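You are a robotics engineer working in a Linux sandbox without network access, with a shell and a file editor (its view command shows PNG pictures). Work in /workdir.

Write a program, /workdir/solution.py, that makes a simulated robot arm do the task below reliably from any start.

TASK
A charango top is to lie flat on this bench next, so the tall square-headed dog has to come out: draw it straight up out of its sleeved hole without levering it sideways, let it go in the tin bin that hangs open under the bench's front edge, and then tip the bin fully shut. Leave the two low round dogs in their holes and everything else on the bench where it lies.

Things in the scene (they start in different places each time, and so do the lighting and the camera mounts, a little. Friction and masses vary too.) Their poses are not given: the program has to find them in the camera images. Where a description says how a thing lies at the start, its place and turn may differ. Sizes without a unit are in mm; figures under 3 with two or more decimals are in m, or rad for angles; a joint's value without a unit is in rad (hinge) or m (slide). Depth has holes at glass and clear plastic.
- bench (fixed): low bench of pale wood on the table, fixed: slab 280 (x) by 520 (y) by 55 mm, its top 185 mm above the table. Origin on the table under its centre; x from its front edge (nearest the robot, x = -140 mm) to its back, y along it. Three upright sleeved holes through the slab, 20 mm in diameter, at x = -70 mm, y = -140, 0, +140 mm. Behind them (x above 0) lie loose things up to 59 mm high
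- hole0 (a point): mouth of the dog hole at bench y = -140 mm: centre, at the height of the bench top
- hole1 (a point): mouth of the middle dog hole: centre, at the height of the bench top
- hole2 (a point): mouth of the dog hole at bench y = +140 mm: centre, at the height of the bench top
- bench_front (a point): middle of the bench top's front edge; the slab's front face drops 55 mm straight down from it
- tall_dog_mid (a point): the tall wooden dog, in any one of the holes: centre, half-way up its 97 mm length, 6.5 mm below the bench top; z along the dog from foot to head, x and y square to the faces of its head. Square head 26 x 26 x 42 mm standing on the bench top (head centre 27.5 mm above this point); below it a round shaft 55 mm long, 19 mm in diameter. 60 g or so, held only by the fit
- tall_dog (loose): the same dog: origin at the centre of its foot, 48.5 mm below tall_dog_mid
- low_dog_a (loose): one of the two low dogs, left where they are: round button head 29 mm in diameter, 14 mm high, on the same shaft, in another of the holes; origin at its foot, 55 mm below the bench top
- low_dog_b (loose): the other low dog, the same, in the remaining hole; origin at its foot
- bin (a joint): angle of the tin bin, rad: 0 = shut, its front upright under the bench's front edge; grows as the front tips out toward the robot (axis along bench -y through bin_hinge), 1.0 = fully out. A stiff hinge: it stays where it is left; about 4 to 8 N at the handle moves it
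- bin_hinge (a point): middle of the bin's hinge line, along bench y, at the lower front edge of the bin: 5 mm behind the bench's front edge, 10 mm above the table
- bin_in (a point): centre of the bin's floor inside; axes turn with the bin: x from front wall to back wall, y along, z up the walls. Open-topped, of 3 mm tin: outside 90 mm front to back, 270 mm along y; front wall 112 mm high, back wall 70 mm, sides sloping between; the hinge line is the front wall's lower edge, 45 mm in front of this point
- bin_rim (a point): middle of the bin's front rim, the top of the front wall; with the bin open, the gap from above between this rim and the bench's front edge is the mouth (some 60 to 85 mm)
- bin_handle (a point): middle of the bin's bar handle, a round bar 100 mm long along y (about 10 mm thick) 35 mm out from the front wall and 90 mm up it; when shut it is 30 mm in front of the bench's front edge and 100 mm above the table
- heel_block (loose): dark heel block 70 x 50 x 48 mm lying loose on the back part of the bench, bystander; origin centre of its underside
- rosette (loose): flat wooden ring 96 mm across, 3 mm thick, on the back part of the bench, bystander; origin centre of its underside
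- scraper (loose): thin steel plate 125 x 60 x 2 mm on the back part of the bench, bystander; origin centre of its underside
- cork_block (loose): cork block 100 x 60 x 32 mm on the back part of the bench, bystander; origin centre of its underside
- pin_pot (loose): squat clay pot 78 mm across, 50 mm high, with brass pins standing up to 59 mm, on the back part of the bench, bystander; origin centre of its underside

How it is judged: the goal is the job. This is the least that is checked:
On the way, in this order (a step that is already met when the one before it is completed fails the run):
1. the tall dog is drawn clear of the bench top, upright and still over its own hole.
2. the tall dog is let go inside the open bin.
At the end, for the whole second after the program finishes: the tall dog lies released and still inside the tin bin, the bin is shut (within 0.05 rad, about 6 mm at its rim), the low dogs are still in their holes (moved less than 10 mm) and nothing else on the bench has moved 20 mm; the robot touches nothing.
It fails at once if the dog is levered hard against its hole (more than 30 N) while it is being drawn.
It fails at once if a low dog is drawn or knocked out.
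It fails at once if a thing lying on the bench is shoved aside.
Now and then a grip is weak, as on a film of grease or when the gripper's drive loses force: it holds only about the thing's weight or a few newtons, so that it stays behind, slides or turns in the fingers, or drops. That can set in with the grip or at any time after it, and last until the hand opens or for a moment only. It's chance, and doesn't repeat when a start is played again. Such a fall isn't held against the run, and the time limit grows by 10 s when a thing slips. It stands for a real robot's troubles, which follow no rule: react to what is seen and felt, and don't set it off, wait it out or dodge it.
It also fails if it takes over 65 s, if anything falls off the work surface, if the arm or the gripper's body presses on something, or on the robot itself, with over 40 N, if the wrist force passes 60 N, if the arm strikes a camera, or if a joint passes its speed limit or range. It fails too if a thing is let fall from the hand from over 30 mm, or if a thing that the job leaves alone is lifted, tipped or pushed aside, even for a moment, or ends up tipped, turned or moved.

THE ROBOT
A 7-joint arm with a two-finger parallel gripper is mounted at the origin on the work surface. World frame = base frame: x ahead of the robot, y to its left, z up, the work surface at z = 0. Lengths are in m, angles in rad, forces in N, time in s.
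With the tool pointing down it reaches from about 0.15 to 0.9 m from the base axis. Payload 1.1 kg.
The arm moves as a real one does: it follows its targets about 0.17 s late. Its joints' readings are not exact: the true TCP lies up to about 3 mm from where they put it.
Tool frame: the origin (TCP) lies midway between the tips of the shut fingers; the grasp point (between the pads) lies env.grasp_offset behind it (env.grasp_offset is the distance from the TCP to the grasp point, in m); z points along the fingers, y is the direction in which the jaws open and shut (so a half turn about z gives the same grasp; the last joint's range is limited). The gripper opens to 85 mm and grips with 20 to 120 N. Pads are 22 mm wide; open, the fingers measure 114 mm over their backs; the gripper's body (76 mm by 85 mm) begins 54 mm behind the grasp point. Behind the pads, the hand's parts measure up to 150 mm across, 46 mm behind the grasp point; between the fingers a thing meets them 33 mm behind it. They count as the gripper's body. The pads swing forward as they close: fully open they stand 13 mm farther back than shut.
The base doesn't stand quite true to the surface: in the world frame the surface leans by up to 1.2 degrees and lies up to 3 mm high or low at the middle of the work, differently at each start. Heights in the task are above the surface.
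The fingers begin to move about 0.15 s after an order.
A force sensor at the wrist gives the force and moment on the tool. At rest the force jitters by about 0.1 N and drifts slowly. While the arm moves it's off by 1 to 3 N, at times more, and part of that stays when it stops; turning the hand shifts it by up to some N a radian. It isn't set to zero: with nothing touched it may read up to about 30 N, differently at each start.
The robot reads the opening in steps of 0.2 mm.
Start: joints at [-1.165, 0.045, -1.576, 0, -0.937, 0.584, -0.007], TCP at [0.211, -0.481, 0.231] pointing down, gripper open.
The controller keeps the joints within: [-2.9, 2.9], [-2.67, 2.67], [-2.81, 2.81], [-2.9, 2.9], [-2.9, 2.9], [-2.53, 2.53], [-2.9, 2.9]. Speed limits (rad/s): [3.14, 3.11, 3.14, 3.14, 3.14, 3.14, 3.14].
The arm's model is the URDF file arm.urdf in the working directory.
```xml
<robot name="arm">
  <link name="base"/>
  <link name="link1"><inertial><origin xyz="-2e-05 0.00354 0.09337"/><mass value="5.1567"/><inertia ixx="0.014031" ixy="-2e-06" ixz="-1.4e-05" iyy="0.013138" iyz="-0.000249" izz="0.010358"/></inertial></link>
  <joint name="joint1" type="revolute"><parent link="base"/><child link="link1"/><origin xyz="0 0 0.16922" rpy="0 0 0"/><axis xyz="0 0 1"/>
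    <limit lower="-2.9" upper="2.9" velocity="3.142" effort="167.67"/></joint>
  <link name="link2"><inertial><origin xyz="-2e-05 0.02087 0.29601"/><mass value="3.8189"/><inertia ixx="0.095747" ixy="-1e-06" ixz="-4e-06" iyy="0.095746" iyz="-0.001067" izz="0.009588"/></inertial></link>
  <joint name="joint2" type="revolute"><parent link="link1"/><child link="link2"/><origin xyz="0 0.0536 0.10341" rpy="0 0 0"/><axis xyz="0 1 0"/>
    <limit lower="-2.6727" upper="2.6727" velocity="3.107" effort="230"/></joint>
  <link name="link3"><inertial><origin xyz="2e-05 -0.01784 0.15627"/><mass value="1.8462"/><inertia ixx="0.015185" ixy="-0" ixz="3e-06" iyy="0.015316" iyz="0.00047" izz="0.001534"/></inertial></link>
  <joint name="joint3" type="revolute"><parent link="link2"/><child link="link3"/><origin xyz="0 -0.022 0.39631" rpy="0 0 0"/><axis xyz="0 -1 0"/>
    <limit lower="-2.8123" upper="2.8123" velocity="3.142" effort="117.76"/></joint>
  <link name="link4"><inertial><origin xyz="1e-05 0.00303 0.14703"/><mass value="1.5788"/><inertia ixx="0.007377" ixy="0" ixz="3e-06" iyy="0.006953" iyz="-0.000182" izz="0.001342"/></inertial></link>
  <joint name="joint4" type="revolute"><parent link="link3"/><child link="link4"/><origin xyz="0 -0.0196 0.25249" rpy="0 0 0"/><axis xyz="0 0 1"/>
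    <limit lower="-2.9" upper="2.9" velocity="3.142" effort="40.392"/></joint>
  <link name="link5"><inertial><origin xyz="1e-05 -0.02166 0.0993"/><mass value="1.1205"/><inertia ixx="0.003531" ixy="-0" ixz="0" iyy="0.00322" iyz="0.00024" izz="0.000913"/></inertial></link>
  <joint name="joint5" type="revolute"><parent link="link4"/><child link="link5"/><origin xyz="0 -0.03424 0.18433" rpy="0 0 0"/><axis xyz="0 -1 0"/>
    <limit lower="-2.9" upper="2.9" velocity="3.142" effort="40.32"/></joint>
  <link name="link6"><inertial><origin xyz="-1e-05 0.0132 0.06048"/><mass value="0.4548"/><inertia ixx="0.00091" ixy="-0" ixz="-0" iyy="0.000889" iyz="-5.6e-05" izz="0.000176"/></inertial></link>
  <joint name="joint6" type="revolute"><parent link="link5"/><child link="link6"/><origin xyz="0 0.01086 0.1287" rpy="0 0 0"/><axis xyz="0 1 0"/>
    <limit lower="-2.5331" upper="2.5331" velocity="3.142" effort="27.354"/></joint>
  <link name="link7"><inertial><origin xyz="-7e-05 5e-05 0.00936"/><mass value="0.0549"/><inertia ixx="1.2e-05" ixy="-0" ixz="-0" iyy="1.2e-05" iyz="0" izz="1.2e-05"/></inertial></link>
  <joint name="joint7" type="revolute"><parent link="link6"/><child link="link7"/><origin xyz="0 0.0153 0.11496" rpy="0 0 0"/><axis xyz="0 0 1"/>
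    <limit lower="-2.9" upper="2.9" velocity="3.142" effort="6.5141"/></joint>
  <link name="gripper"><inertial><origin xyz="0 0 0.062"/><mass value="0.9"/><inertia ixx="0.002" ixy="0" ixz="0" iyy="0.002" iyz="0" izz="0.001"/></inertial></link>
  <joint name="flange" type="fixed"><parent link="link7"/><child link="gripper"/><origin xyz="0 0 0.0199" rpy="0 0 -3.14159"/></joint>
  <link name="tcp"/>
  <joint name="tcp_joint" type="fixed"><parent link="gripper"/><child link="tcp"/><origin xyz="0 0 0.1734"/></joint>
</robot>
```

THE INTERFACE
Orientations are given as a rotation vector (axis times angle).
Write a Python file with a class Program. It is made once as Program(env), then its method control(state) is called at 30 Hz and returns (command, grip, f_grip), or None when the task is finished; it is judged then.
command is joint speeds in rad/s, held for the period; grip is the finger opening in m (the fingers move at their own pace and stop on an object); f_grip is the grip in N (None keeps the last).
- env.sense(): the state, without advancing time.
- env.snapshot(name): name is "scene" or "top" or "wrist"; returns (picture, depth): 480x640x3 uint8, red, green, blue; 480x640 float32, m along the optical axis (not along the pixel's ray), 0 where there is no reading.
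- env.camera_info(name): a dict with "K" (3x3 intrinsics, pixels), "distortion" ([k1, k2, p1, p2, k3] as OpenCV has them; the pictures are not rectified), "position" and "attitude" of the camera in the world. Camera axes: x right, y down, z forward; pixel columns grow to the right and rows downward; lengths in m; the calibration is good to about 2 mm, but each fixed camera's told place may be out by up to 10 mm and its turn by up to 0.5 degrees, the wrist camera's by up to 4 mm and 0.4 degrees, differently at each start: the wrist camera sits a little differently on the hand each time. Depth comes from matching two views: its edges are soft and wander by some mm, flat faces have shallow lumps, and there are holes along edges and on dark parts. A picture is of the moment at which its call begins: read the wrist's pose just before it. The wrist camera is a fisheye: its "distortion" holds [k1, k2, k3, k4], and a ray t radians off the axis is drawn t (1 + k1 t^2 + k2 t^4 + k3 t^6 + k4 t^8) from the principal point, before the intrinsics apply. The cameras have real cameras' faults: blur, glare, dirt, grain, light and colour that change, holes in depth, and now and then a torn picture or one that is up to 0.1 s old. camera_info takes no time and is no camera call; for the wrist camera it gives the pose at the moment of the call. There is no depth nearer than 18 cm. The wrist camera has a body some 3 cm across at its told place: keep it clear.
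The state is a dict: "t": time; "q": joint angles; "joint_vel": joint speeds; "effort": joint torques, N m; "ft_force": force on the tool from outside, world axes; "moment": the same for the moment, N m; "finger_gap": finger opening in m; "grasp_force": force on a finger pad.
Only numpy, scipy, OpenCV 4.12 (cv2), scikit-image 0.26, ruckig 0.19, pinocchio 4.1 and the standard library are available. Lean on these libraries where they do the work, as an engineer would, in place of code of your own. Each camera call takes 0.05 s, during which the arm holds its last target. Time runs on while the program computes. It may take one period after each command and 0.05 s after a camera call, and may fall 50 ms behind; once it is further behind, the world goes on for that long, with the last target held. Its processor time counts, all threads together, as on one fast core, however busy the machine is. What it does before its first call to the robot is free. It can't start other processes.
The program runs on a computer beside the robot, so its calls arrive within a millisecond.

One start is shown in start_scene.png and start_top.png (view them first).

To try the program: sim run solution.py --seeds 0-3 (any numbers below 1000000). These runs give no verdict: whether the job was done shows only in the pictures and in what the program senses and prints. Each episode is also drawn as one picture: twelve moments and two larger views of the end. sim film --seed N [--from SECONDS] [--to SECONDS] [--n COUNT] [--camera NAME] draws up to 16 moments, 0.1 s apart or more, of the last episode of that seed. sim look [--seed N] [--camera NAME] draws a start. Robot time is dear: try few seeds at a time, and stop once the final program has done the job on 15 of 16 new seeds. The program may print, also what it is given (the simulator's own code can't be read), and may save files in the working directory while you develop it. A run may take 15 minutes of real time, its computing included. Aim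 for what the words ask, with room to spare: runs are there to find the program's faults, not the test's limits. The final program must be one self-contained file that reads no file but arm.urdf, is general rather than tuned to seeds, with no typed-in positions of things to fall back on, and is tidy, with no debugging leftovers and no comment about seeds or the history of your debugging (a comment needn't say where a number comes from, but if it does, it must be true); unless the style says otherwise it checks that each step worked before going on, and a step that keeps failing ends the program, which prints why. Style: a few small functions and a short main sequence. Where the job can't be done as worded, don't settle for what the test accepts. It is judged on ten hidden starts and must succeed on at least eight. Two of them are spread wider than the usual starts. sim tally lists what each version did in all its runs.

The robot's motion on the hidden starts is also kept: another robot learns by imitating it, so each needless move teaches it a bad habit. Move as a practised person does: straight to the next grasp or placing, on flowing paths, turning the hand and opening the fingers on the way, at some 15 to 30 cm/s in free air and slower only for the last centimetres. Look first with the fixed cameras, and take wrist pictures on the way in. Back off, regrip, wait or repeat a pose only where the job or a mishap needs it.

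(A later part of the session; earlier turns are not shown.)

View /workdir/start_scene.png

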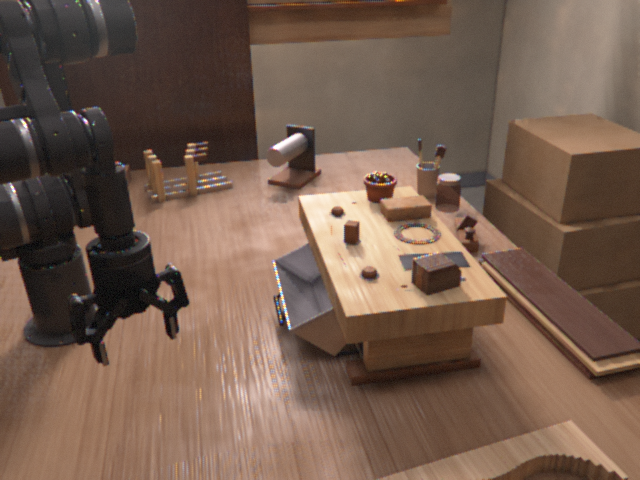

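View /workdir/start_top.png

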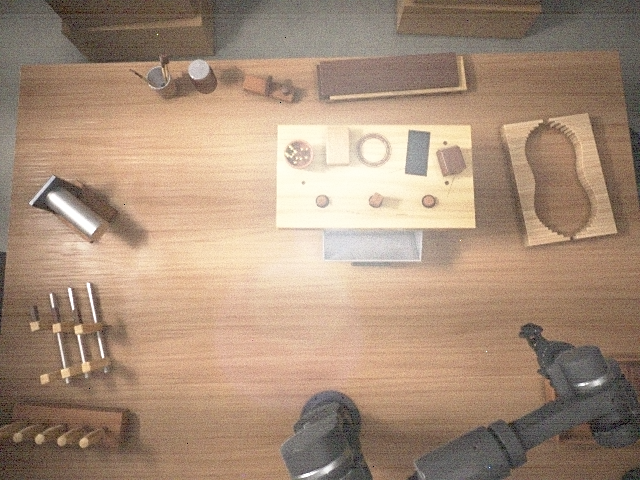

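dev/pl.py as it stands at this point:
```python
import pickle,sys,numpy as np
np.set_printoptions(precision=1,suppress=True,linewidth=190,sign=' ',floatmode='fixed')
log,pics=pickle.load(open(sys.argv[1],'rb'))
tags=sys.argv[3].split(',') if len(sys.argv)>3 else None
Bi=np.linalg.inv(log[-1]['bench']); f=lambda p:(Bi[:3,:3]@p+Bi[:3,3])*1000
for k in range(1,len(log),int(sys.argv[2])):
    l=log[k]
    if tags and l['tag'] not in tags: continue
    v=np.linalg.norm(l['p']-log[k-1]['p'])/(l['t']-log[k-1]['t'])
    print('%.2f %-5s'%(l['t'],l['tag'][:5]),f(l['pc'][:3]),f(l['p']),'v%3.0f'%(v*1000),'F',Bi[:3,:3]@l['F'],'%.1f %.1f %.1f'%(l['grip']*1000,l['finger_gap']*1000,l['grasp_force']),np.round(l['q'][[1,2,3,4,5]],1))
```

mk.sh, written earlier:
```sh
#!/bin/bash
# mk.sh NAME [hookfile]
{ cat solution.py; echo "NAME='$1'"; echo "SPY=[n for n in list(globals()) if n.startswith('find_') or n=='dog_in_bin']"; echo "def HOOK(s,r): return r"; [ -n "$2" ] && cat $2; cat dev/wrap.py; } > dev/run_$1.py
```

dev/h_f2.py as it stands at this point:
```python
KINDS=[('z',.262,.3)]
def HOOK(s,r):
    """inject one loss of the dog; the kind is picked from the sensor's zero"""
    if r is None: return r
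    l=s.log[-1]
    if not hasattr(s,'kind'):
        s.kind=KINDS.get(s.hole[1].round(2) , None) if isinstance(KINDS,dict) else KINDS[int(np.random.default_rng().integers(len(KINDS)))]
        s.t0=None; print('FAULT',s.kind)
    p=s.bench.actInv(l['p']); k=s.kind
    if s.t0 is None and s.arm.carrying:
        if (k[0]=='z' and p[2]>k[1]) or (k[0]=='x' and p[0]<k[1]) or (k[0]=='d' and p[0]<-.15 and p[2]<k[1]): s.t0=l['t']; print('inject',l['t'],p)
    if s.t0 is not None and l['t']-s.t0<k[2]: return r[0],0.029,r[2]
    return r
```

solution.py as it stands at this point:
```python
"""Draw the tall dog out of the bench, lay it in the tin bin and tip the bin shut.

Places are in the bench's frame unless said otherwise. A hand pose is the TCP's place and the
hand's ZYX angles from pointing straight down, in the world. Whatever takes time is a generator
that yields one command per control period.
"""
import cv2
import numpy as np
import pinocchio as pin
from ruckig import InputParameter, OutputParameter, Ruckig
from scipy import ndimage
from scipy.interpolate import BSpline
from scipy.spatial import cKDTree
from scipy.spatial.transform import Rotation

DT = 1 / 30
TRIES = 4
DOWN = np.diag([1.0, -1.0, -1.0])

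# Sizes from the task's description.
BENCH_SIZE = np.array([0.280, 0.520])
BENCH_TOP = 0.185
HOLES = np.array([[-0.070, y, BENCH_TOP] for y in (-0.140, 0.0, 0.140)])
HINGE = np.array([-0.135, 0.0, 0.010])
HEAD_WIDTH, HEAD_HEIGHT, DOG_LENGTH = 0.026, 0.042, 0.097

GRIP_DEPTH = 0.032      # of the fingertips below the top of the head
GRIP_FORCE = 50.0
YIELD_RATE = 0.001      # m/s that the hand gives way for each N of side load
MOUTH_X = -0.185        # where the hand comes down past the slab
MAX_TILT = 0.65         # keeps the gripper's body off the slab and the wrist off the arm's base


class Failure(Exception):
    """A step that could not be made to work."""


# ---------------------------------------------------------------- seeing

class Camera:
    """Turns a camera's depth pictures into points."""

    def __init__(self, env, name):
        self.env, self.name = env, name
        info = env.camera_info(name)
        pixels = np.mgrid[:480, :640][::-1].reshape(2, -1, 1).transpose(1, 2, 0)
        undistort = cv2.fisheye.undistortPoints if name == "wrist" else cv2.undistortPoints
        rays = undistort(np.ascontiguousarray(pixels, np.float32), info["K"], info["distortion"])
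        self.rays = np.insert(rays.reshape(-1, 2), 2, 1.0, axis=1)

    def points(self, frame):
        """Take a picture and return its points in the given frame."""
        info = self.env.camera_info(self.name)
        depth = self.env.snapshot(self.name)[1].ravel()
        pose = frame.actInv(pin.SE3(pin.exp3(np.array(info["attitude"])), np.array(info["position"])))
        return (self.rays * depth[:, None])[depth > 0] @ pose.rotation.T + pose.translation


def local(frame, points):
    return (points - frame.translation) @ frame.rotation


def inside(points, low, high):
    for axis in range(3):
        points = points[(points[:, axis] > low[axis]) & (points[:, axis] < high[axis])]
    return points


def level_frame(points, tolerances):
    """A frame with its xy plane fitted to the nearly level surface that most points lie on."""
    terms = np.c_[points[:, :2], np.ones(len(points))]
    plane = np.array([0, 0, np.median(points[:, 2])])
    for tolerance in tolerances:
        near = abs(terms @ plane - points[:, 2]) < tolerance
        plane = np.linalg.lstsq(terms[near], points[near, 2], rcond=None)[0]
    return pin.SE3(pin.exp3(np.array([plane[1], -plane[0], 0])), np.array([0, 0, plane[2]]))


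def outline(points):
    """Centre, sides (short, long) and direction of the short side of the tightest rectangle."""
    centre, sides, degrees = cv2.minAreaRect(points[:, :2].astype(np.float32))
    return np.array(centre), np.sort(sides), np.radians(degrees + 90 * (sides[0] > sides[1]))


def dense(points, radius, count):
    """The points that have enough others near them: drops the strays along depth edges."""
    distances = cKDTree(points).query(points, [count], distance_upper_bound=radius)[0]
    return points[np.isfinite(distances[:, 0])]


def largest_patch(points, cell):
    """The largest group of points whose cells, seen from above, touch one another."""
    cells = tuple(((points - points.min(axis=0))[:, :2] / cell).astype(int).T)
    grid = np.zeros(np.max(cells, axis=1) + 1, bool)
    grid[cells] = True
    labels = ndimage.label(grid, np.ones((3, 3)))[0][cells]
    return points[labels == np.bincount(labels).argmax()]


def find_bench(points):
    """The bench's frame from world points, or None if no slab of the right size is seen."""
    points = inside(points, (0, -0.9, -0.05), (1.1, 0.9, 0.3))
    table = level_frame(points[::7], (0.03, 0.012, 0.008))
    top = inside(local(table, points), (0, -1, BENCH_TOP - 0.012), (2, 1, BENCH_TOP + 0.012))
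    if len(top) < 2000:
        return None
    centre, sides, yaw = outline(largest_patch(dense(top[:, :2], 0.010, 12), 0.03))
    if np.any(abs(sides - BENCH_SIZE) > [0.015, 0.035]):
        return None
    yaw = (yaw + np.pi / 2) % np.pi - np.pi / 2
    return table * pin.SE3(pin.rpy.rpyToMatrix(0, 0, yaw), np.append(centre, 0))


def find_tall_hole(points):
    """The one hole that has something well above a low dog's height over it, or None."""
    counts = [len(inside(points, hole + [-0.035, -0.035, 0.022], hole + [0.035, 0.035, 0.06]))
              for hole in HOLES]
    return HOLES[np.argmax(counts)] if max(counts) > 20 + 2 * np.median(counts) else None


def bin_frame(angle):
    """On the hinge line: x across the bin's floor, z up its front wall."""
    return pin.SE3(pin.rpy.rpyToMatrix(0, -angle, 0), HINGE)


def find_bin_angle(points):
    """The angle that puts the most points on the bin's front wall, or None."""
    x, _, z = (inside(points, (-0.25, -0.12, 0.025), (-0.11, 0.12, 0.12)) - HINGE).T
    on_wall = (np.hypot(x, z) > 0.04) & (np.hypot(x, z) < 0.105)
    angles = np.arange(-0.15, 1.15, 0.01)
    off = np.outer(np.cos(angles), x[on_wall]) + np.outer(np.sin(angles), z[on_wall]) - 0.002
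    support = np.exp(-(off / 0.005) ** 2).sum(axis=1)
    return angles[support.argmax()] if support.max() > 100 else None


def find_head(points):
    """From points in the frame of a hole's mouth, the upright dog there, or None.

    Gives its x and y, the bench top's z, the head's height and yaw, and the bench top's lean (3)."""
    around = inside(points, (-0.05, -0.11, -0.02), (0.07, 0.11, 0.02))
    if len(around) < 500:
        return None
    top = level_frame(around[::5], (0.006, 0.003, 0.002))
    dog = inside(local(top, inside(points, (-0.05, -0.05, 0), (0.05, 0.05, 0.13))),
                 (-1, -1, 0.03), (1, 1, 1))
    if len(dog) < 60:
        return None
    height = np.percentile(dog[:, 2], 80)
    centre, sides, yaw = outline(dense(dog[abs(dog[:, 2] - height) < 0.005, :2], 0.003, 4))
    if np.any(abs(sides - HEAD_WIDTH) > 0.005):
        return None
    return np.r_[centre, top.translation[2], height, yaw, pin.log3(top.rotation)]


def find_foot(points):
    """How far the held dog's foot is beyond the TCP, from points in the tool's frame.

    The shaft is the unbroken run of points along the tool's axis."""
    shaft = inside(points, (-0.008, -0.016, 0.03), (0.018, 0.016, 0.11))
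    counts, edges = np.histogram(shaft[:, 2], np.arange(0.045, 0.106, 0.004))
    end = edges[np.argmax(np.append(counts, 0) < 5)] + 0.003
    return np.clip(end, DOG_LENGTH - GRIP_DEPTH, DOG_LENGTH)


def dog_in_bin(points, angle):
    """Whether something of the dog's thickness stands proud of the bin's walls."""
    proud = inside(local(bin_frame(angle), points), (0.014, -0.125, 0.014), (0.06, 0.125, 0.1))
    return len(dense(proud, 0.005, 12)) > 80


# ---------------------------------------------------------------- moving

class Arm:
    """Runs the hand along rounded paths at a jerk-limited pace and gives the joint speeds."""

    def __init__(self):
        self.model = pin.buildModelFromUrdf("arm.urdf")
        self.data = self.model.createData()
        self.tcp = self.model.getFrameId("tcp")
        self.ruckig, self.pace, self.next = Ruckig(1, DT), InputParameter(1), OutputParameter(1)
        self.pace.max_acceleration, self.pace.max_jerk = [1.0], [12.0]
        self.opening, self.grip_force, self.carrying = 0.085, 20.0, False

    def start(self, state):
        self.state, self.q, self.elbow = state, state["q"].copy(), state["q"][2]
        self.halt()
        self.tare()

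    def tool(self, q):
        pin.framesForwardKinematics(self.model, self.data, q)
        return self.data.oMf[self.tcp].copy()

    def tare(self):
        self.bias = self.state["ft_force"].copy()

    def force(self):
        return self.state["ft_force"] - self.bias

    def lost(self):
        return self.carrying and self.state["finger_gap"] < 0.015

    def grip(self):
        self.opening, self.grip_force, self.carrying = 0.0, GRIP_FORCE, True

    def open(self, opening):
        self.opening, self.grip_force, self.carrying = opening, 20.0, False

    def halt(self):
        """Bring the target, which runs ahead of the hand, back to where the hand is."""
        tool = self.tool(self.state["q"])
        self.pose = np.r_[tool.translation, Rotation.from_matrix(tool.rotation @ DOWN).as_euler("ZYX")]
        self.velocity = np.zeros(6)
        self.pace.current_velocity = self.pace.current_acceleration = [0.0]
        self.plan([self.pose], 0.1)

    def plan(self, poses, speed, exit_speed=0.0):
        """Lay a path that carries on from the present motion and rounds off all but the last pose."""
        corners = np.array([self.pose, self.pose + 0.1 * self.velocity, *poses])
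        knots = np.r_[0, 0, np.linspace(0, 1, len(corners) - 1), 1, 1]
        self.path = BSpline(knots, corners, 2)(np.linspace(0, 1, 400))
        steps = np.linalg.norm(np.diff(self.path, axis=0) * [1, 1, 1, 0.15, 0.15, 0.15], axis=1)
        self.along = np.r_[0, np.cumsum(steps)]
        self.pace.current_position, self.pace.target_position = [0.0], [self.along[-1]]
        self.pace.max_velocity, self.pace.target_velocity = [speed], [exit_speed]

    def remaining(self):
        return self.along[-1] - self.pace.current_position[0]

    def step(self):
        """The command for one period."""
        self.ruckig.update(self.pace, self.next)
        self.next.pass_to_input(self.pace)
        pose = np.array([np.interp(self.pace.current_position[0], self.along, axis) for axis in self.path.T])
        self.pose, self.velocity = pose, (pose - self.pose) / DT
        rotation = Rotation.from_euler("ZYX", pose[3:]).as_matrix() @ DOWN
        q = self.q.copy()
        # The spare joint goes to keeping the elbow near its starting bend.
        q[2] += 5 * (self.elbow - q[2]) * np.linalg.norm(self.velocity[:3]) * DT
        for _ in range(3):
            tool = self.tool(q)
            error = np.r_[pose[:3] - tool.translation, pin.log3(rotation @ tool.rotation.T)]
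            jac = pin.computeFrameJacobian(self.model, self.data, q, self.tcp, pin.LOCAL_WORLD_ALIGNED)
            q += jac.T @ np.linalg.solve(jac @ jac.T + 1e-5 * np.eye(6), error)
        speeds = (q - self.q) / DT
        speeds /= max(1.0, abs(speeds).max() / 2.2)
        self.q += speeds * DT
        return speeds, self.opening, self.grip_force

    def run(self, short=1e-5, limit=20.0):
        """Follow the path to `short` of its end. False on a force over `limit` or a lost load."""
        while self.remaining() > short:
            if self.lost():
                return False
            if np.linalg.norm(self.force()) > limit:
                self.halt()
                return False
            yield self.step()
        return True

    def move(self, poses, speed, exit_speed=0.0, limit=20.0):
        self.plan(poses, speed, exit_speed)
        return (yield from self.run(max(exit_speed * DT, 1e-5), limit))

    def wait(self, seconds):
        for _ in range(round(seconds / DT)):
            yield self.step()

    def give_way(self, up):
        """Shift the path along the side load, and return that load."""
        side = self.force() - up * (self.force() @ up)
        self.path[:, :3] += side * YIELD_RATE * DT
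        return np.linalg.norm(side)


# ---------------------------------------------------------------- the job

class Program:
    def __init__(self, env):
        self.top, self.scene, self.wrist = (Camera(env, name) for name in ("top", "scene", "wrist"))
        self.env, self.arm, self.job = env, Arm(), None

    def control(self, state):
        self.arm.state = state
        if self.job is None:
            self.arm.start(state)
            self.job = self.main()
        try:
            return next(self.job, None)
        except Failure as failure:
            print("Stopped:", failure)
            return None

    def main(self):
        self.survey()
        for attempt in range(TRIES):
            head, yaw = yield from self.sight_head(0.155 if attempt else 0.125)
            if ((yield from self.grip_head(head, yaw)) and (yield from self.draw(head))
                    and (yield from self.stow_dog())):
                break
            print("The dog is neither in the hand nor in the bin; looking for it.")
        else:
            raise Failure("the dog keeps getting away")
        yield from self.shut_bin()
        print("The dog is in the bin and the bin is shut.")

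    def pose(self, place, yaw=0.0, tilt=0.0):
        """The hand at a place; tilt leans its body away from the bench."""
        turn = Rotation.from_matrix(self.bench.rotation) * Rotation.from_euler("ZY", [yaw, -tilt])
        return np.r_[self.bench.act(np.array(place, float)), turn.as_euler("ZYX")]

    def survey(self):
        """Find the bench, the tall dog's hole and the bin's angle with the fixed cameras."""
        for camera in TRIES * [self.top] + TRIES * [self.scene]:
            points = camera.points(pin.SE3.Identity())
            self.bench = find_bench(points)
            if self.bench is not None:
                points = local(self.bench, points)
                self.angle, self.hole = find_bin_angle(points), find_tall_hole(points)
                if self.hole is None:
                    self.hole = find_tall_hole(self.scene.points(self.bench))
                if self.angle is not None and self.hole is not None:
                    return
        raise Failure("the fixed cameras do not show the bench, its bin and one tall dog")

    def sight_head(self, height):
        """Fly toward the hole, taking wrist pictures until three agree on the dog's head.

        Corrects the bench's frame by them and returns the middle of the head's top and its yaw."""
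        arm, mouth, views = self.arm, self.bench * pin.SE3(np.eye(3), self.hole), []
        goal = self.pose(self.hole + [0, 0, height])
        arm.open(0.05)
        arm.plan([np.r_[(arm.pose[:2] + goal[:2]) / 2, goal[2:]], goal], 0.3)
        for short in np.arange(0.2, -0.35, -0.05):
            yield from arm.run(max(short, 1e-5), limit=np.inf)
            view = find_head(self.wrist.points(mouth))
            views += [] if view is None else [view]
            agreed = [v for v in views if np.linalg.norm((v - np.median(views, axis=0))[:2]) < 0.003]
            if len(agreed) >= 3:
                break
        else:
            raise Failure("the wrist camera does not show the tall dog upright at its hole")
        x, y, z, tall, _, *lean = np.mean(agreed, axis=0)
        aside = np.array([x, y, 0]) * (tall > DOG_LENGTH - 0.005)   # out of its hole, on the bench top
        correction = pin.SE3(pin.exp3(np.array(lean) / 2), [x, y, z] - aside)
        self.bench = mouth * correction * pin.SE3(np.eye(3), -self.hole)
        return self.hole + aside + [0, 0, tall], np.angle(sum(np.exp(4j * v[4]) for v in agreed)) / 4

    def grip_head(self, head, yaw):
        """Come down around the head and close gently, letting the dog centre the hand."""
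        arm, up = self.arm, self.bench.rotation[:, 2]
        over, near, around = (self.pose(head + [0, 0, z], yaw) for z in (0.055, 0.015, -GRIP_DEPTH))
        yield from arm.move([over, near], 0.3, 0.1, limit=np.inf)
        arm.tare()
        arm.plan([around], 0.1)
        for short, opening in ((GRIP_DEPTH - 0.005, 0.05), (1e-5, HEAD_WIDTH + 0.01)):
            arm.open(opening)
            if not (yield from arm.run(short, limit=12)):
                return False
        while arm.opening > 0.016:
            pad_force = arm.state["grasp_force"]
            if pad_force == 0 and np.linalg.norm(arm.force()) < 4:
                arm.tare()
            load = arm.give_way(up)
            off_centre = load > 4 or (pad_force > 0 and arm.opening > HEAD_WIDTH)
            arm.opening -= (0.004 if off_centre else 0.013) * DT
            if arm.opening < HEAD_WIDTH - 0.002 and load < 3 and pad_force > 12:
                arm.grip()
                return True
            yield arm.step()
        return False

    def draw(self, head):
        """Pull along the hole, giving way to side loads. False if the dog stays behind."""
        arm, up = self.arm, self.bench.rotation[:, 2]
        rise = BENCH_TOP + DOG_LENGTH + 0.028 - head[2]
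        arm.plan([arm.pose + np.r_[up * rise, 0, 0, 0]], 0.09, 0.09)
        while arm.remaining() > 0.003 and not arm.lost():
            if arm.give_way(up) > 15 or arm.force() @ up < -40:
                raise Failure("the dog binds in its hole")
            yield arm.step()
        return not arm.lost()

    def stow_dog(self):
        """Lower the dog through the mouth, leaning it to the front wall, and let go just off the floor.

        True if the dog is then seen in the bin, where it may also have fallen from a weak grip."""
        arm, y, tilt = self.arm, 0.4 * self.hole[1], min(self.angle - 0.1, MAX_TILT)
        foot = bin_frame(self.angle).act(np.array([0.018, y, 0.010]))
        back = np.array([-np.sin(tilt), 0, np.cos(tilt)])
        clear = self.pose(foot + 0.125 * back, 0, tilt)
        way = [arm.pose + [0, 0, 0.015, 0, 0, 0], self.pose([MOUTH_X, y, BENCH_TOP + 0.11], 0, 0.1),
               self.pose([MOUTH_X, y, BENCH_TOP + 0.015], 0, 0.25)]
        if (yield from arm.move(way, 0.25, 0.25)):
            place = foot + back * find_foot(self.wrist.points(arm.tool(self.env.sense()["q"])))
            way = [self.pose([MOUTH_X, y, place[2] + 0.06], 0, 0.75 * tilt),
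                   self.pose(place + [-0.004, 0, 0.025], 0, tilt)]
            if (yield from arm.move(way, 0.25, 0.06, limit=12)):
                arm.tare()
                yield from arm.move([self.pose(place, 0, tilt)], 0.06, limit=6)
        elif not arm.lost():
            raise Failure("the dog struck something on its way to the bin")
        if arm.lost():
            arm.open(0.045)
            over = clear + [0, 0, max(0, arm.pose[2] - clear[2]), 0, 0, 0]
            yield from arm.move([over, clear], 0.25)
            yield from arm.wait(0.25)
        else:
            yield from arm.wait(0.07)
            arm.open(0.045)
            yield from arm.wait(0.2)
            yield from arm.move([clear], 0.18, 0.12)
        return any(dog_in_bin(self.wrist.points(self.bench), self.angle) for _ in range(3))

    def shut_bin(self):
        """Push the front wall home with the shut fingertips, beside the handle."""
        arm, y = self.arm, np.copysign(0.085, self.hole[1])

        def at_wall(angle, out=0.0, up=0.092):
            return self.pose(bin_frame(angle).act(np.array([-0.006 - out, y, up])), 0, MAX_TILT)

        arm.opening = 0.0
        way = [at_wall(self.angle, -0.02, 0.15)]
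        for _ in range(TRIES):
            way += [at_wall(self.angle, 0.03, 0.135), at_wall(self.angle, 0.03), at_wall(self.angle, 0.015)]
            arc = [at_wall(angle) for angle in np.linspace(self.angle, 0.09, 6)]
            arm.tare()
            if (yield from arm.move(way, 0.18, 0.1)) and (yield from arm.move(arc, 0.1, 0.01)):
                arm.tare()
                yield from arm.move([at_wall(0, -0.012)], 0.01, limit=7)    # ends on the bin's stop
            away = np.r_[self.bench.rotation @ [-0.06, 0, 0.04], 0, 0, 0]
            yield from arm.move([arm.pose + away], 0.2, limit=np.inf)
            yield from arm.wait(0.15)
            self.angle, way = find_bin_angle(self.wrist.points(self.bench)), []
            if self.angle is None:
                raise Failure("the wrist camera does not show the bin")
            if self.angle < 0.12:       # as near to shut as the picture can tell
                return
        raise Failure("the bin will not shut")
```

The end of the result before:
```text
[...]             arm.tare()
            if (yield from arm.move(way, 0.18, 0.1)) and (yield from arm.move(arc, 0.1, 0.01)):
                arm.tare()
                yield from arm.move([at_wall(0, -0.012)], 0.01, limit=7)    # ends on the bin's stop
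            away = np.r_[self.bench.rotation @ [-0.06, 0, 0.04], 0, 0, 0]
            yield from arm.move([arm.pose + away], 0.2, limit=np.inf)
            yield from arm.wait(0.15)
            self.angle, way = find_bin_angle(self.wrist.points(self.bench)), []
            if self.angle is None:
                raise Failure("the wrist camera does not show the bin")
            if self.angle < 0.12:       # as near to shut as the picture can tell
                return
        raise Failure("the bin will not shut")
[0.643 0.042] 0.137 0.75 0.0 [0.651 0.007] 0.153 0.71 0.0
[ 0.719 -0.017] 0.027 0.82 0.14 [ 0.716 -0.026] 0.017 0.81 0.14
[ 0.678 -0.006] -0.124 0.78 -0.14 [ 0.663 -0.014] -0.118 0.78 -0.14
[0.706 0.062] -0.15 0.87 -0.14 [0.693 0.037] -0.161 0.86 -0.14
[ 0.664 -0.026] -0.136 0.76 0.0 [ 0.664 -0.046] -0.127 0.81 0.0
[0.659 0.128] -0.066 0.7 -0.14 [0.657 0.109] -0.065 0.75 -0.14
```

```bash
cd /workdir; python - <<'E'
s=open('solution.py').read()
s=s.replace("HEAD_WIDTH, HEAD_HEIGHT, DOG_LENGTH = 0.026, 0.042, 0.097","HEAD_WIDTH, DOG_LENGTH = 0.026, 0.097")
s=s.replace('''        """Come down around the head and close gently, letting the dog centre the hand."""
        arm, up = self.arm, self.bench.rotation[:, 2]
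        over,''','''        """Come down around the head, narrowing the fingers once they are past its top, and grip."""
        arm = self.arm
        over,''')
s=s.replace('''                return False
        while arm.opening > 0.016:
''','''                return False
        return (yield from self.close_gently())

    def close_gently(self):
        """Close on the head, letting the dog centre the hand. False if the pads do not bear on it."""
        arm, up = self.arm, self.bench.rotation[:, 2]
        while arm.opening > 0.016:
''')
a=s.index('    def stow_dog'); b=s.index('    def shut_bin')
s=s[:a]+'''    def lower_dog(self, foot, tilt, back):
        """Carry the dog off the bench and down through the mouth, until its foot is home or touches."""
        arm, y = self.arm, foot[1]
        way = [arm.pose + [0, 0, 0.015, 0, 0, 0], self.pose([MOUTH_X, y, BENCH_TOP + 0.11], 0, 0.1),
               self.pose([MOUTH_X, y, BENCH_TOP + 0.015], 0, 0.25)]
        if not (yield from arm.move(way, 0.25, 0.25)):
            if arm.lost():
                return
            raise Failure("the dog struck something on its way to the bin")
        place = foot + back * find_foot(self.wrist.points(arm.tool(self.env.sense()["q"])))
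        way = [self.pose([MOUTH_X, y, place[2] + 0.06], 0, 0.75 * tilt),
               self.pose(place + [-0.004, 0, 0.025], 0, tilt)]
        if (yield from arm.move(way, 0.25, 0.06, limit=12)):
            arm.tare()
            yield from arm.move([self.pose(place, 0, tilt)], 0.06, limit=6)

    def stow_dog(self):
        """Lean the dog to the bin's front wall and let go of it just off the floor.

        True if the dog is then seen in the bin, where it may also have fallen from a weak grip."""
        arm, tilt = self.arm, min(self.angle - 0.1, MAX_TILT)
        foot = bin_frame(self.angle).act(np.array([0.018, 0.4 * self.hole[1], 0.010]))
        back = np.array([-np.sin(tilt), 0, np.cos(tilt)])
        clear = self.pose(foot + 0.125 * back, 0, tilt)
        yield from self.lower_dog(foot, tilt, back)
        if arm.lost():
            print("The dog slipped out of the fingers.")
            arm.open(0.045)
            over = clear + [0, 0, max(0, arm.pose[2] - clear[2]), 0, 0, 0]
            yield from arm.move([over, clear], 0.25)
            yield from arm.wait(0.25)
        else:
            yield from arm.wait(0.07)
            arm.open(0.045)
            yield from arm.wait(0.2)
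            yield from arm.move([clear], 0.18, 0.12)
        return any(dog_in_bin(self.wrist.points(self.bench), self.angle) for _ in range(3))

'''+s[b:]
open('solution.py','w').write(s)
E
t(){ (echo "KINDS=[$2]"; cat dev/h1.py) > dev/h_$1.py; dev/mk.sh $1 dev/h_$1.py; sim run dev/run_$1.py --seeds $3; }
t g2 "('z',.262,.3)" 21; t g3 "('z',.276,.3)" 24-25;  t g4 "('d',.17,.3)" 26; dev/mk.sh d; sim run dev/run_d.py --seeds 15
```

```text
seed 21: ran (20.48 s, 0.1 s of it while the program computed)
  peaks (forces smoothed over 0.04 s; joint_speed as a share of its limit): {'wrist_N': 17.57, 'joint_speed': 0.43}
  printed:
      find_bin_angle 0.6800000000000007
    FAULT ('z', 0.262, 0.3)
    inject 6.2333 [-0.0696  0.1406  0.2641]
    The dog slipped out of the fingers.
      dog_in_bin False
      dog_in_bin False
      dog_in_bin False
    The dog is neither in the hand nor in the bin; looking for it.
      find_foot 0.065
      dog_in_bin True
      find_bin_angle 0.040000000000000174
    The dog is in the bin and the bin is shut.
    data/g2_411.pkl
    sight_head 0.1 (2,1) | grip_head 3.0 (2,1) | close_gently 4.3 (0,1) | draw 5.2 (3,6) | lower_dog 6.2 (2,1) | stow_dog 6.8 (2,2) | sight_head 8.2 (2,3) | grip_head 9.8 (2,1) | close_gently 11.2 (1,0) | draw 12.1 (2,6) | lower_dog 13.1 (3,3) | stow_dog 15.2 (2,1) | shut_bin 16.0 (15,12) | main 19.1 (2,3)
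seed 21 drawn, picture: /workdir/pics/film_36_21.png
1 run
seed 24: ran (11.35 s, 0.15 s of it while the program computed)
  peaks (forces smoothed over 0.04 s; joint_speed as a share of its limit): {'wrist_N': 17.03, 'joint_speed': 0.45}
  printed:
      find_bin_angle 0.6800000000000007
    FAULT ('z', 0.276, 0.3)
    inject 6.35 [-0.0713 -0.0024  0.2761]
    The dog slipped out of the fingers.
      dog_in_bin False
      dog_in_bin False
      dog_in_bin False
    The dog is neither in the hand nor in the bin; looking for it.
    Stopped: the wrist camera does not show the tall dog upright at its hole
    data/g3_2769.pkl
    sight_head 0.1 (2,2) | grip_head 2.6 (3,2) | close_gently 3.8 (12,13) | draw 5.2 (3,2) | lower_dog 6.2 (2,2) | stow_dog 6.9 (2,2) | sight_head 8.1 (2,2) | main 9.7 (1,1)
seed 25: ran (12.68 s, 0.12 s of it while the program computed)
  peaks (forces smoothed over 0.04 s; joint_speed as a share of its limit): {'wrist_N': 19.69, 'joint_speed': 0.4}
  printed:
      find_bin_angle 0.7900000000000008
    FAULT ('z', 0.276, 0.3)
    inject 5.9833 [-0.0692 -0.1431  0.2765]
    The dog slipped out of the fingers.
      dog_in_bin True
      find_bin_angle 0.030000000000000165
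    The dog is in the bin and the bin is shut.
    data/g3_214.pkl
    sight_head 0.1 (2,2) | grip_head 2.2 (2,1) | close_gently 3.5 (7,10) | draw 4.8 (3,13) | lower_dog 5.8 (1,2) | stow_dog 6.6 (2,2) | shut_bin 7.8 (16,14) | main 11.3 (2,4)
seed 24 drawn, picture: /workdir/pics/film_38_24.png
seed 25 drawn, picture: /workdir/pics/film_38_25.png
2 run
seed 26: ran (13.84 s, 0.11 s of it while the program computed)
  peaks (forces smoothed over 0.04 s; joint_speed as a share of its limit): {'wrist_N': 23.75, 'joint_speed': 0.39}
  printed:
      find_bin_angle 0.8100000000000008
    FAULT ('d', 0.17, 0.3)
      find_foot 0.065
    inject 7.175 [-0.1821  0.0579  0.1659]
    The dog slipped out of the fingers.
      dog_in_bin True
      find_bin_angle -0.00999999999999987
    The dog is in the bin and the bin is shut.
    data/g4_3284.pkl
    sight_head 0.1 (2,2) | grip_head 2.7 (2,2) | close_gently 3.8 (1,2) | draw 4.8 (4,8) | lower_dog 5.8 (2,2) | stow_dog 7.8 (6,9) | shut_bin 8.6 (21,18) | main 12.5 (2,3)
seed 26 drawn, picture: /workdir/pics/film_39_26.png
1 run
seed 15: ran (17.78 s, 0.13 s of it while the program computed)
  peaks (forces smoothed over 0.04 s; joint_speed as a share of its limit): {'wrist_N': 23.52, 'joint_speed': 0.26}
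  printed:
      find_bin_angle 0.6300000000000007
    The dog is neither in the hand nor in the bin; looking for it.
      find_foot 0.065
      dog_in_bin True
      find_bin_angle 0.040000000000000174
    The dog is in the bin and the bin is shut.
    data/d_2724.pkl
    sight_head 0.1 (2,2) | grip_head 2.3 (2,2) | close_gently 3.5 (9,10) | draw 5.0 (2,8) | sight_head 5.7 (1,1) | grip_head 6.5 (1,2) | close_gently 7.8 (6,6) | draw 9.4 (2,8) | lower_dog 10.4 (2,2) | stow_dog 12.4 (2,1) | shut_bin 13.2 (20,15) | main 16.4 (2,2)
seed 15 drawn, picture: /workdir/pics/film_40_15.png
1 run
```

View /workdir/pics/film_38_24.png

```bash
cd /workdir; python dev/pl.py data/d_2724.pkl 1 close_gently,draw | sed -n 38,70p | cut -c1-112; python dev/pl.py data/g4_3284.pkl 2 lower_dog,stow_dog | tail -22| cut -c1-112;  python dev/pl.py data/g3_2769.pkl 1 close_gently | tail -32| cut -c1-112
```

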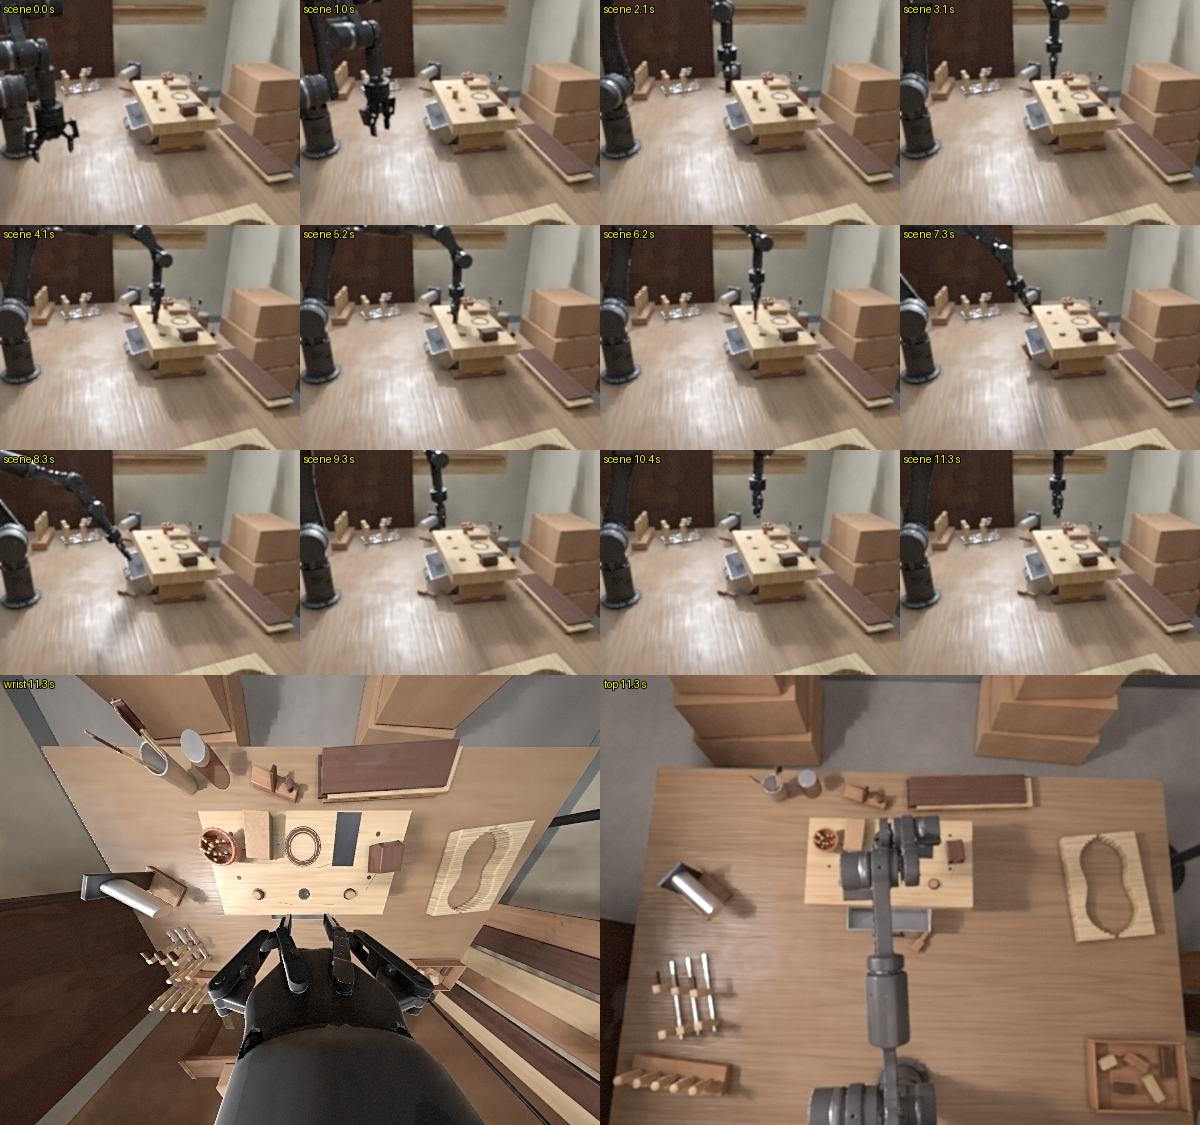

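```text
4.70 close [ -69.8 -144.2  195.9] [ -69.3 -141.9  196.2] v 11 F [ 0.6 -0.7  0.6] 27.0 27.8 0.3 [ 0.1 -1.5  0.0 -
4.73 close [ -69.8 -144.2  195.9] [ -69.4 -142.0  196.0] v  9 F [ 0.8 -0.2  0.1] 26.9 27.6 0.2 [ 0.1 -1.5  0.0 -
4.77 close [ -69.8 -144.2  195.9] [ -69.5 -142.1  195.8] v  8 F [ 0.6  0.1 -0.1] 26.8 27.4 0.0 [ 0.1 -1.5  0.0 -
4.80 close [ -69.8 -144.2  195.9] [ -69.7 -142.2  195.7] v  6 F [ 0.0  0.0  0.0] 26.3 27.4 0.0 [ 0.1 -1.5  0.0 -
4.83 close [ -69.8 -144.2  195.9] [ -69.7 -142.4  195.6] v  6 F [ 0.0  0.0  0.0] 25.9 27.2 0.0 [ 0.1 -1.5  0.0 -
4.87 close [ -69.8 -144.2  195.9] [ -69.7 -142.7  195.6] v  7 F [ 0.0  0.0  0.0] 25.5 27.2 0.0 [ 0.1 -1.5  0.0 -
4.90 close [ -69.8 -144.2  195.9] [ -69.6 -142.9  195.6] v  7 F [ 0.0  0.0  0.0] 25.0 27.0 0.0 [ 0.1 -1.5  0.0 -
4.93 close [ -69.8 -144.2  195.9] [ -69.6 -143.1  195.6] v  6 F [ 0.0  0.0  0.0] 24.6 26.8 0.0 [ 0.1 -1.5  0.0 -
4.97 close [ -69.8 -144.2  195.9] [ -69.6 -143.2  195.6] v  3 F [-0.1  0.0  0.2] 24.2 26.5 0.0 [ 0.1 -1.5  0.0 -
5.00 close [ -69.8 -144.2  195.9] [ -69.5 -143.4  195.6] v  5 F [-0.2  0.2  0.2] 23.7 26.1 0.0 [ 0.1 -1.5  0.0 -
5.03 draw  [ -69.8 -144.2  196.0] [ -69.5 -143.5  195.7] v  4 F [-0.3  0.4  1.5] 0.0 25.9 13.5 [ 0.1 -1.5  0.0 -
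5.07 draw  [ -69.8 -144.2  196.5] [ -69.5 -143.5  195.7] v  1 F [-0.4  0.4  2.6] 0.0 25.7 25.6 [ 0.1 -1.5  0.0 -
5.10 draw  [ -69.8 -144.2  197.9] [ -69.4 -143.6  195.7] v  3 F [-0.8  0.8  4.4] 0.0 25.5 37.8 [ 0.1 -1.5  0.0 -
5.13 draw  [ -69.9 -144.1  200.2] [ -69.4 -143.6  195.8] v  2 F [-1.0  1.1  5.7] 0.0 25.3 48.9 [ 0.1 -1.5  0.0 -
5.17 draw  [ -69.9 -144.1  203.1] [ -69.4 -143.7  195.8] v  2 F [-0.9  1.7  7.2] 0.0 25.3 48.9 [ 0.1 -1.5  0.0 -
5.20 draw  [ -70.0 -144.0  206.1] [ -69.4 -143.6  195.7] v  1 F [-1.0  1.7  7.6] 0.0 25.3 48.9 [ 0.1 -1.5  0.0 -
5.23 draw  [ -70.0 -143.9  209.1] [ -69.4 -143.6  195.8] v  2 F [-0.8  1.7  6.0] 0.0 25.3 48.9 [ 0.1 -1.5  0.0 -
5.27 draw  [ -70.0 -143.9  212.1] [ -69.4 -143.7  195.8] v  3 F [-0.1 -0.1 -1.1] 0.0 25.3 49.0 [ 0.1 -1.5  0.0 -
5.30 draw  [ -70.0 -143.9  215.1] [ -69.7 -143.8  196.5] v 20 F [ 0.3 -0.0 -1.2] 0.0 25.3 49.0 [ 0.1 -1.5  0.0 -
5.33 draw  [ -70.0 -143.9  218.1] [ -70.3 -143.8  197.9] v 46 F [ 0.4  0.9 -1.5] 0.0 25.7 25.5 [ 0.1 -1.5  0.0 -
5.37 draw  [ -70.0 -143.9  221.1] [ -70.6 -143.8  200.2] v 71 F [ 0.0  1.1 -0.9] 0.0 25.9 9.1 [ 0.1 -1.5  0.0 -0
5.40 draw  [ -70.0 -143.8  224.1] [ -70.7 -143.8  203.3] v 92 F [ 0.2  0.8 -0.1] 0.0 25.9 4.1 [ 0.1 -1.5  0.0 -0
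5.43 draw  [ -70.0 -143.8  227.1] [ -70.5 -143.8  206.8] v105 F [-0.4  0.1 -0.2] 0.0 25.9 3.4 [ 0.1 -1.5  0.0 -0
5.47 draw  [ -70.0 -143.8  230.1] [ -70.2 -143.7  210.5] v111 F [-0.7  0.1  0.0] 0.0 25.9 2.7 [ 0.1 -1.5  0.0 -0
5.50 draw  [ -70.0 -143.8  233.1] [ -70.0 -143.7  214.2] v112 F [-0.4 -0.1 -0.0] 0.0 25.9 2.3 [ 0.1 -1.5  0.0 -0
5.53 draw  [ -70.1 -143.8  236.1] [ -69.7 -143.7  217.9] v111 F [-0.4 -0.4  0.1] 0.0 25.9 2.0 [ 0.1 -1.5  0.0 -0
5.57 draw  [ -70.1 -143.8  239.1] [ -69.5 -143.6  221.4] v105 F [-0.3  0.4 -0.7] 0.0 25.9 1.5 [ 0.1 -1.5  0.0 -0
5.60 draw  [ -70.1 -143.9  242.1] [ -69.4 -143.6  224.8] v102 F [-0.0 -0.9 -1.4] 0.0 25.7 1.3 [ 0.1 -1.5  0.0 -0
5.63 draw  [ -70.1 -143.8  245.1] [ -69.4 -143.6  228.1] v 99 F [-0.4  0.4 -0.7] 0.0 20.8 0.0 [ 0.1 -1.5  0.0 -0
5.67 draw  [ -70.1 -143.8  248.1] [ -69.4 -143.5  231.3] v 96 F [-0.8  0.1 -1.0] 0.0 15.4 0.0 [ 0.1 -1.5  0.0 -0
7.83 close [ -70.0 -140.0  195.3] [ -69.7 -140.0  203.3] v 88 F [ 0.0  0.0  0.0] 35.6 36.0 0.0 [ 0.1 -1.5  0.0 -
7.87 close [ -70.0 -140.0  195.3] [ -69.9 -140.1  200.9] v 74 F [ 0.0  0.0  0.0] 35.1 36.0 0.0 [ 0.1 -1.6  0.0 -
7.90 close [ -70.0 -140.0  195.3] [ -70.1 -140.1  199.0] v 55 F [ 0.0  0.0  0.0] 34.7 36.0 0.0 [ 0.1 -1.6  0.0 -
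7.11 lower [-181.7   55.9  136.3] [-182.4   57.2  180.0] v215 F [ 2.0 -0.1  0.0] 0.0 25.3 49.1 [-0.2 -2.0  0.1 -
7.17 lower [-178.6   56.0  124.1] [-182.1   57.9  165.9] v210 F [-0.0 -0.1  0.2] 0.0 25.3 49.1 [-0.2 -2.0  0.1 -
7.24 lower [-175.9   56.0  115.0] [-180.6   58.8  152.3] v205 F [-0.5  0.3 -0.7] 0.0 25.3 49.1 [-0.3 -2.1  0.2 -
7.31 lower [-174.1   56.0  109.4] [-178.5   59.9  139.3] v195 F [-0.2 -0.7 -2.2] 0.0 25.3 49.1 [-0.3 -2.2  0.2 -
7.38 lower [-173.0   56.0  106.0] [-176.7   60.7  127.9] v165 F [ 0.0  0.0  0.0] 0.0 28.7 0.0 [-0.3 -2.2  0.3 -0
7.44 lower [-172.2   56.0  102.3] [-175.2   60.9  119.1] v122 F [ 0.3 -1.4 -0.3] 0.0 28.9 0.0 [-0.3 -2.3  0.3 -0
7.51 lower [-171.5   56.0   98.3] [-173.8   60.4  113.4] v 76 F [ 1.1 -0.2  0.1] 0.0 29.1 0.0 [-0.3 -2.3  0.4 -0
7.58 lower [-170.9   56.0   94.4] [-172.0   59.5  110.6] v 47 F [ 0.4 -0.7  0.0] 0.0 29.1 0.0 [-0.3 -2.3  0.4 -0
7.64 lower [-170.3   56.0   90.4] [-170.1   58.7  108.2] v 48 F [ 1.0 -0.7  0.4] 0.0 29.1 0.0 [-0.3 -2.3  0.4 -0
7.71 lower [-169.8   56.0   86.5] [-168.7   58.1  105.0] v 57 F [ 1.3 -0.0  0.6] 0.0 23.1 0.0 [-0.3 -2.3  0.4 -0
7.78 stow_ [-170.4   56.0   83.6] [-167.9   57.4  100.4] v 75 F [ 0.8 -0.0  1.4] 45.0 13.3 0.9 [-0.3 -2.3  0.4 -
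7.84 stow_ [-173.7   56.0   86.7] [-165.8   55.9   97.1] v 62 F [ 2.8  0.1  7.8] 45.0 3.2 2.9 [-0.3 -2.3  0.4 -0
7.91 stow_ [-178.9   56.0   93.0] [-165.7   55.4   93.8] v 47 F [ 1.2 -0.2  7.4] 45.0 0.0 3.0 [-0.2 -2.3  0.4 -0
7.97 stow_ [-186.2   56.0  102.8] [-167.2   55.4   92.5] v 32 F [ 4.9 -0.7  1.8] 45.0 6.0 2.0 [-0.2 -2.3  0.4 -0
8.04 stow_ [-194.0   56.0  113.5] [-171.9   56.1   93.0] v 86 F [ 4.6 -1.2  0.9] 45.0 15.8 1.7 [-0.3 -2.3  0.4 -
8.11 stow_ [-200.3   56.0  122.3] [-178.5   56.3   97.7] v135 F [ 2.2 -0.9  0.3] 45.0 25.9 0.1 [-0.3 -2.3  0.4 -
8.18 stow_ [-204.1   56.0  127.6] [-186.2   56.9  105.4] v168 F [ 0.7 -0.6  0.2] 45.0 35.7 0.0 [-0.3 -2.3  0.4 -
8.24 stow_ [-205.4   56.0  129.3] [-192.2   56.6  114.9] v167 F [ 0.1 -1.0  0.5] 45.0 44.5 0.0 [-0.4 -2.3  0.4 -
8.31 stow_ [-205.5   56.0  129.4] [-196.6   56.0  123.2] v130 F [ 0.9 -1.0  1.3] 45.0 44.9 0.0 [-0.4 -2.3  0.4 -
8.38 stow_ [-205.5   56.0  129.4] [-199.6   55.7  128.3] v 75 F [ 0.5 -0.1  0.7] 45.0 44.9 0.0 [-0.4 -2.3  0.4 -
8.44 stow_ [-205.5   56.0  129.4] [-201.7   55.7  130.2] v 34 F [ 0.4 -0.4  0.8] 45.0 44.9 0.0 [-0.4 -2.3  0.4 -
8.51 stow_ [-205.5   56.0  129.4] [-203.2   55.9  130.2] v 21 F [ 1.0 -0.6  0.4] 45.0 44.9 0.0 [-0.4 -2.3  0.4 -
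4.15 close [-70.0  -0.0 195.1] [-69.3  -0.0 196.4] v  3 F [ 0.0  0.0  0.0] 31.2 33.6 0.0 [ 0.3 -1.4  0.0 -0.8  0
4.18 close [-70.0  -0.0 195.1] [-69.3  -0.0 196.3] v  2 F [ 0.0  0.0  0.0] 30.8 33.2 0.0 [ 0.3 -1.4  0.0 -0.8  0
4.22 close [-70.0  -0.0 195.1] [-69.3  -0.0 196.3] v  1 F [ 0.0  0.0  0.0] 30.4 32.7 0.0 [ 0.3 -1.4  0.0 -0.8  0
4.25 close [-70.0  -0.0 195.1] [-69.4  -0.0 196.3] v  2 F [ 0.0  0.0  0.0] 29.9 32.3 0.0 [ 0.3 -1.4  0.0 -0.8  0
4.28 close [-70.0  -0.0 195.1] [-69.4  -0.0 196.2] v  2 F [ 0.0  0.0  0.0] 29.5 31.9 0.0 [ 0.3 -1.4  0.0 -0.8  0
4.32 close [-70.0  -0.0 195.1] [-69.4  -0.0 196.2] v  1 F [-0.2 -0.1  0.1] 29.4 31.5 0.1 [ 0.3 -1.4  0.0 -0.8  0
4.35 close [-70.0  -0.0 195.1] [-69.5  -0.0 196.2] v  1 F [ 0.0 -0.2  0.2] 29.2 31.0 0.1 [ 0.3 -1.4  0.0 -0.8  0
4.38 close [-70.0  -0.0 195.1] [-69.5  -0.0 196.2] v  1 F [-0.4 -0.5  0.9] 29.1 30.6 0.4 [ 0.3 -1.4  0.0 -0.8  0
4.42 close [-70.1  -0.1 195.1] [-69.5  -0.1 196.2] v  3 F [-1.8 -2.9  3.2] 29.0 30.2 1.7 [ 0.3 -1.4  0.0 -0.8  0
4.45 close [-70.2  -0.3 195.1] [-69.5  -0.2 196.2] v  2 F [-3.2 -5.3  6.4] 28.8 29.7 3.1 [ 0.3 -1.4  0.0 -0.8  0
4.48 close [-70.3  -0.5 195.1] [-69.5  -0.2 196.2] v  1 F [-4.1 -6.9  8.1] 28.7 29.5 3.9 [ 0.3 -1.4  0.0 -0.8  0
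4.52 close [-70.5  -0.8 195.1] [-69.5  -0.2 196.3] v  1 F [-4.6 -7.7  9.4] 28.6 29.3 4.5 [ 0.3 -1.4  0.0 -0.8  0
4.55 close [-70.7  -1.1 195.1] [-69.5  -0.3 196.3] v  2 F [-5.2 -8.5 10.4] 28.4 29.3 5.0 [ 0.3 -1.4  0.0 -0.8  0
4.58 close [-70.8  -1.4 195.1] [-69.5  -0.3 196.3] v  1 F [-5.8 -9.1 11.0] 28.3 29.1 5.3 [ 0.3 -1.4  0.0 -0.8  0
4.62 close [-71.1  -1.7 195.1] [-69.6  -0.4 196.3] v  3 F [-6.3 -8.8 11.5] 28.2 29.1 5.4 [ 0.3 -1.4  0.0 -0.8  0
4.65 close [-71.3  -2.0 195.1] [-69.6  -0.4 196.3] v  1 F [-7.0 -9.1 12.2] 28.0 28.9 5.6 [ 0.3 -1.4  0.0 -0.8  0
4.68 close [-71.5  -2.3 195.1] [-69.6  -0.5 196.3] v  2 F [-6.9 -9.3 13.7] 27.9 28.7 5.8 [ 0.3 -1.4  0.0 -0.8  0
4.72 close [-71.7  -2.6 195.1] [-69.6  -0.5 196.1] v  6 F [-4.3 -8.6 10.3] 27.8 28.7 4.9 [ 0.3 -1.4  0.0 -0.8  0
4.75 close [-71.7  -2.8 195.1] [-69.8  -0.6 195.8] v 10 F [-2.2 -6.5  7.1] 27.6 28.5 3.4 [ 0.3 -1.4  0.0 -0.8  0
4.78 close [-71.8  -2.9 195.1] [-70.2  -0.6 195.4] v 18 F [-0.8 -3.7  3.7] 27.5 28.2 1.9 [ 0.3 -1.4  0.0 -0.8  0
4.82 close [-71.8  -3.0 195.1] [-70.5  -0.6 194.8] v 19 F [-0.5 -2.1  1.7] 27.4 28.0 1.1 [ 0.3 -1.4  0.0 -0.8  0
4.85 close [-71.8  -3.0 195.1] [-70.8  -0.6 194.3] v 19 F [-0.2 -1.2  1.2] 27.2 28.0 0.7 [ 0.3 -1.4  0.0 -0.8  0
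4.88 close [-71.8  -3.0 195.1] [-71.1  -0.6 193.8] v 17 F [-0.3 -0.4  0.2] 27.1 27.8 0.3 [ 0.3 -1.4  0.0 -0.8  0
4.92 close [-71.8  -3.0 195.1] [-71.4  -0.7 193.4] v 14 F [ 0.2 -0.0 -0.1] 27.0 27.6 0.1 [ 0.3 -1.4  0.0 -0.8  0
4.95 close [-71.8  -3.0 195.1] [-71.6  -0.7 193.2] v  9 F [ 0.0  0.0  0.0] 26.5 27.6 0.0 [ 0.3 -1.4  0.0 -0.8  0
4.98 close [-71.8  -3.0 195.1] [-71.7  -0.9 193.0] v  7 F [ 0.0  0.0  0.0] 26.1 27.4 0.0 [ 0.3 -1.4  0.0 -0.8  0
5.02 close [-71.8  -3.0 195.1] [-71.8  -1.1 193.0] v  7 F [ 0.0  0.0  0.0] 25.7 27.2 0.0 [ 0.3 -1.4  0.0 -0.8  0
5.05 close [-71.8  -3.0 195.1] [-71.7  -1.4 193.1] v  9 F [ 0.0  0.0  0.0] 25.2 27.2 0.0 [ 0.3 -1.4  0.0 -0.8  0
5.08 close [-71.8  -3.0 195.1] [-71.7  -1.6 193.4] v 10 F [ 0.0  0.0  0.0] 24.8 27.0 0.0 [ 0.3 -1.4  0.0 -0.8  0
5.12 close [-71.8  -3.0 195.1] [-71.6  -1.8 193.7] v 11 F [ 0.0  0.0  0.0] 24.4 26.8 0.0 [ 0.3 -1.4  0.0 -0.8  0
5.15 close [-71.8  -3.0 195.1] [-71.6  -2.0 194.0] v 11 F [ 0.2 -0.1  0.1] 23.9 26.3 0.1 [ 0.3 -1.4  0.0 -0.8  0
5.18 close [-71.8  -3.0 195.1] [-71.5  -2.1 194.3] v 10 F [-0.0 -0.2 -0.5] 23.5 25.9 7.7 [ 0.3 -1.4  0.0 -0.8  0
```

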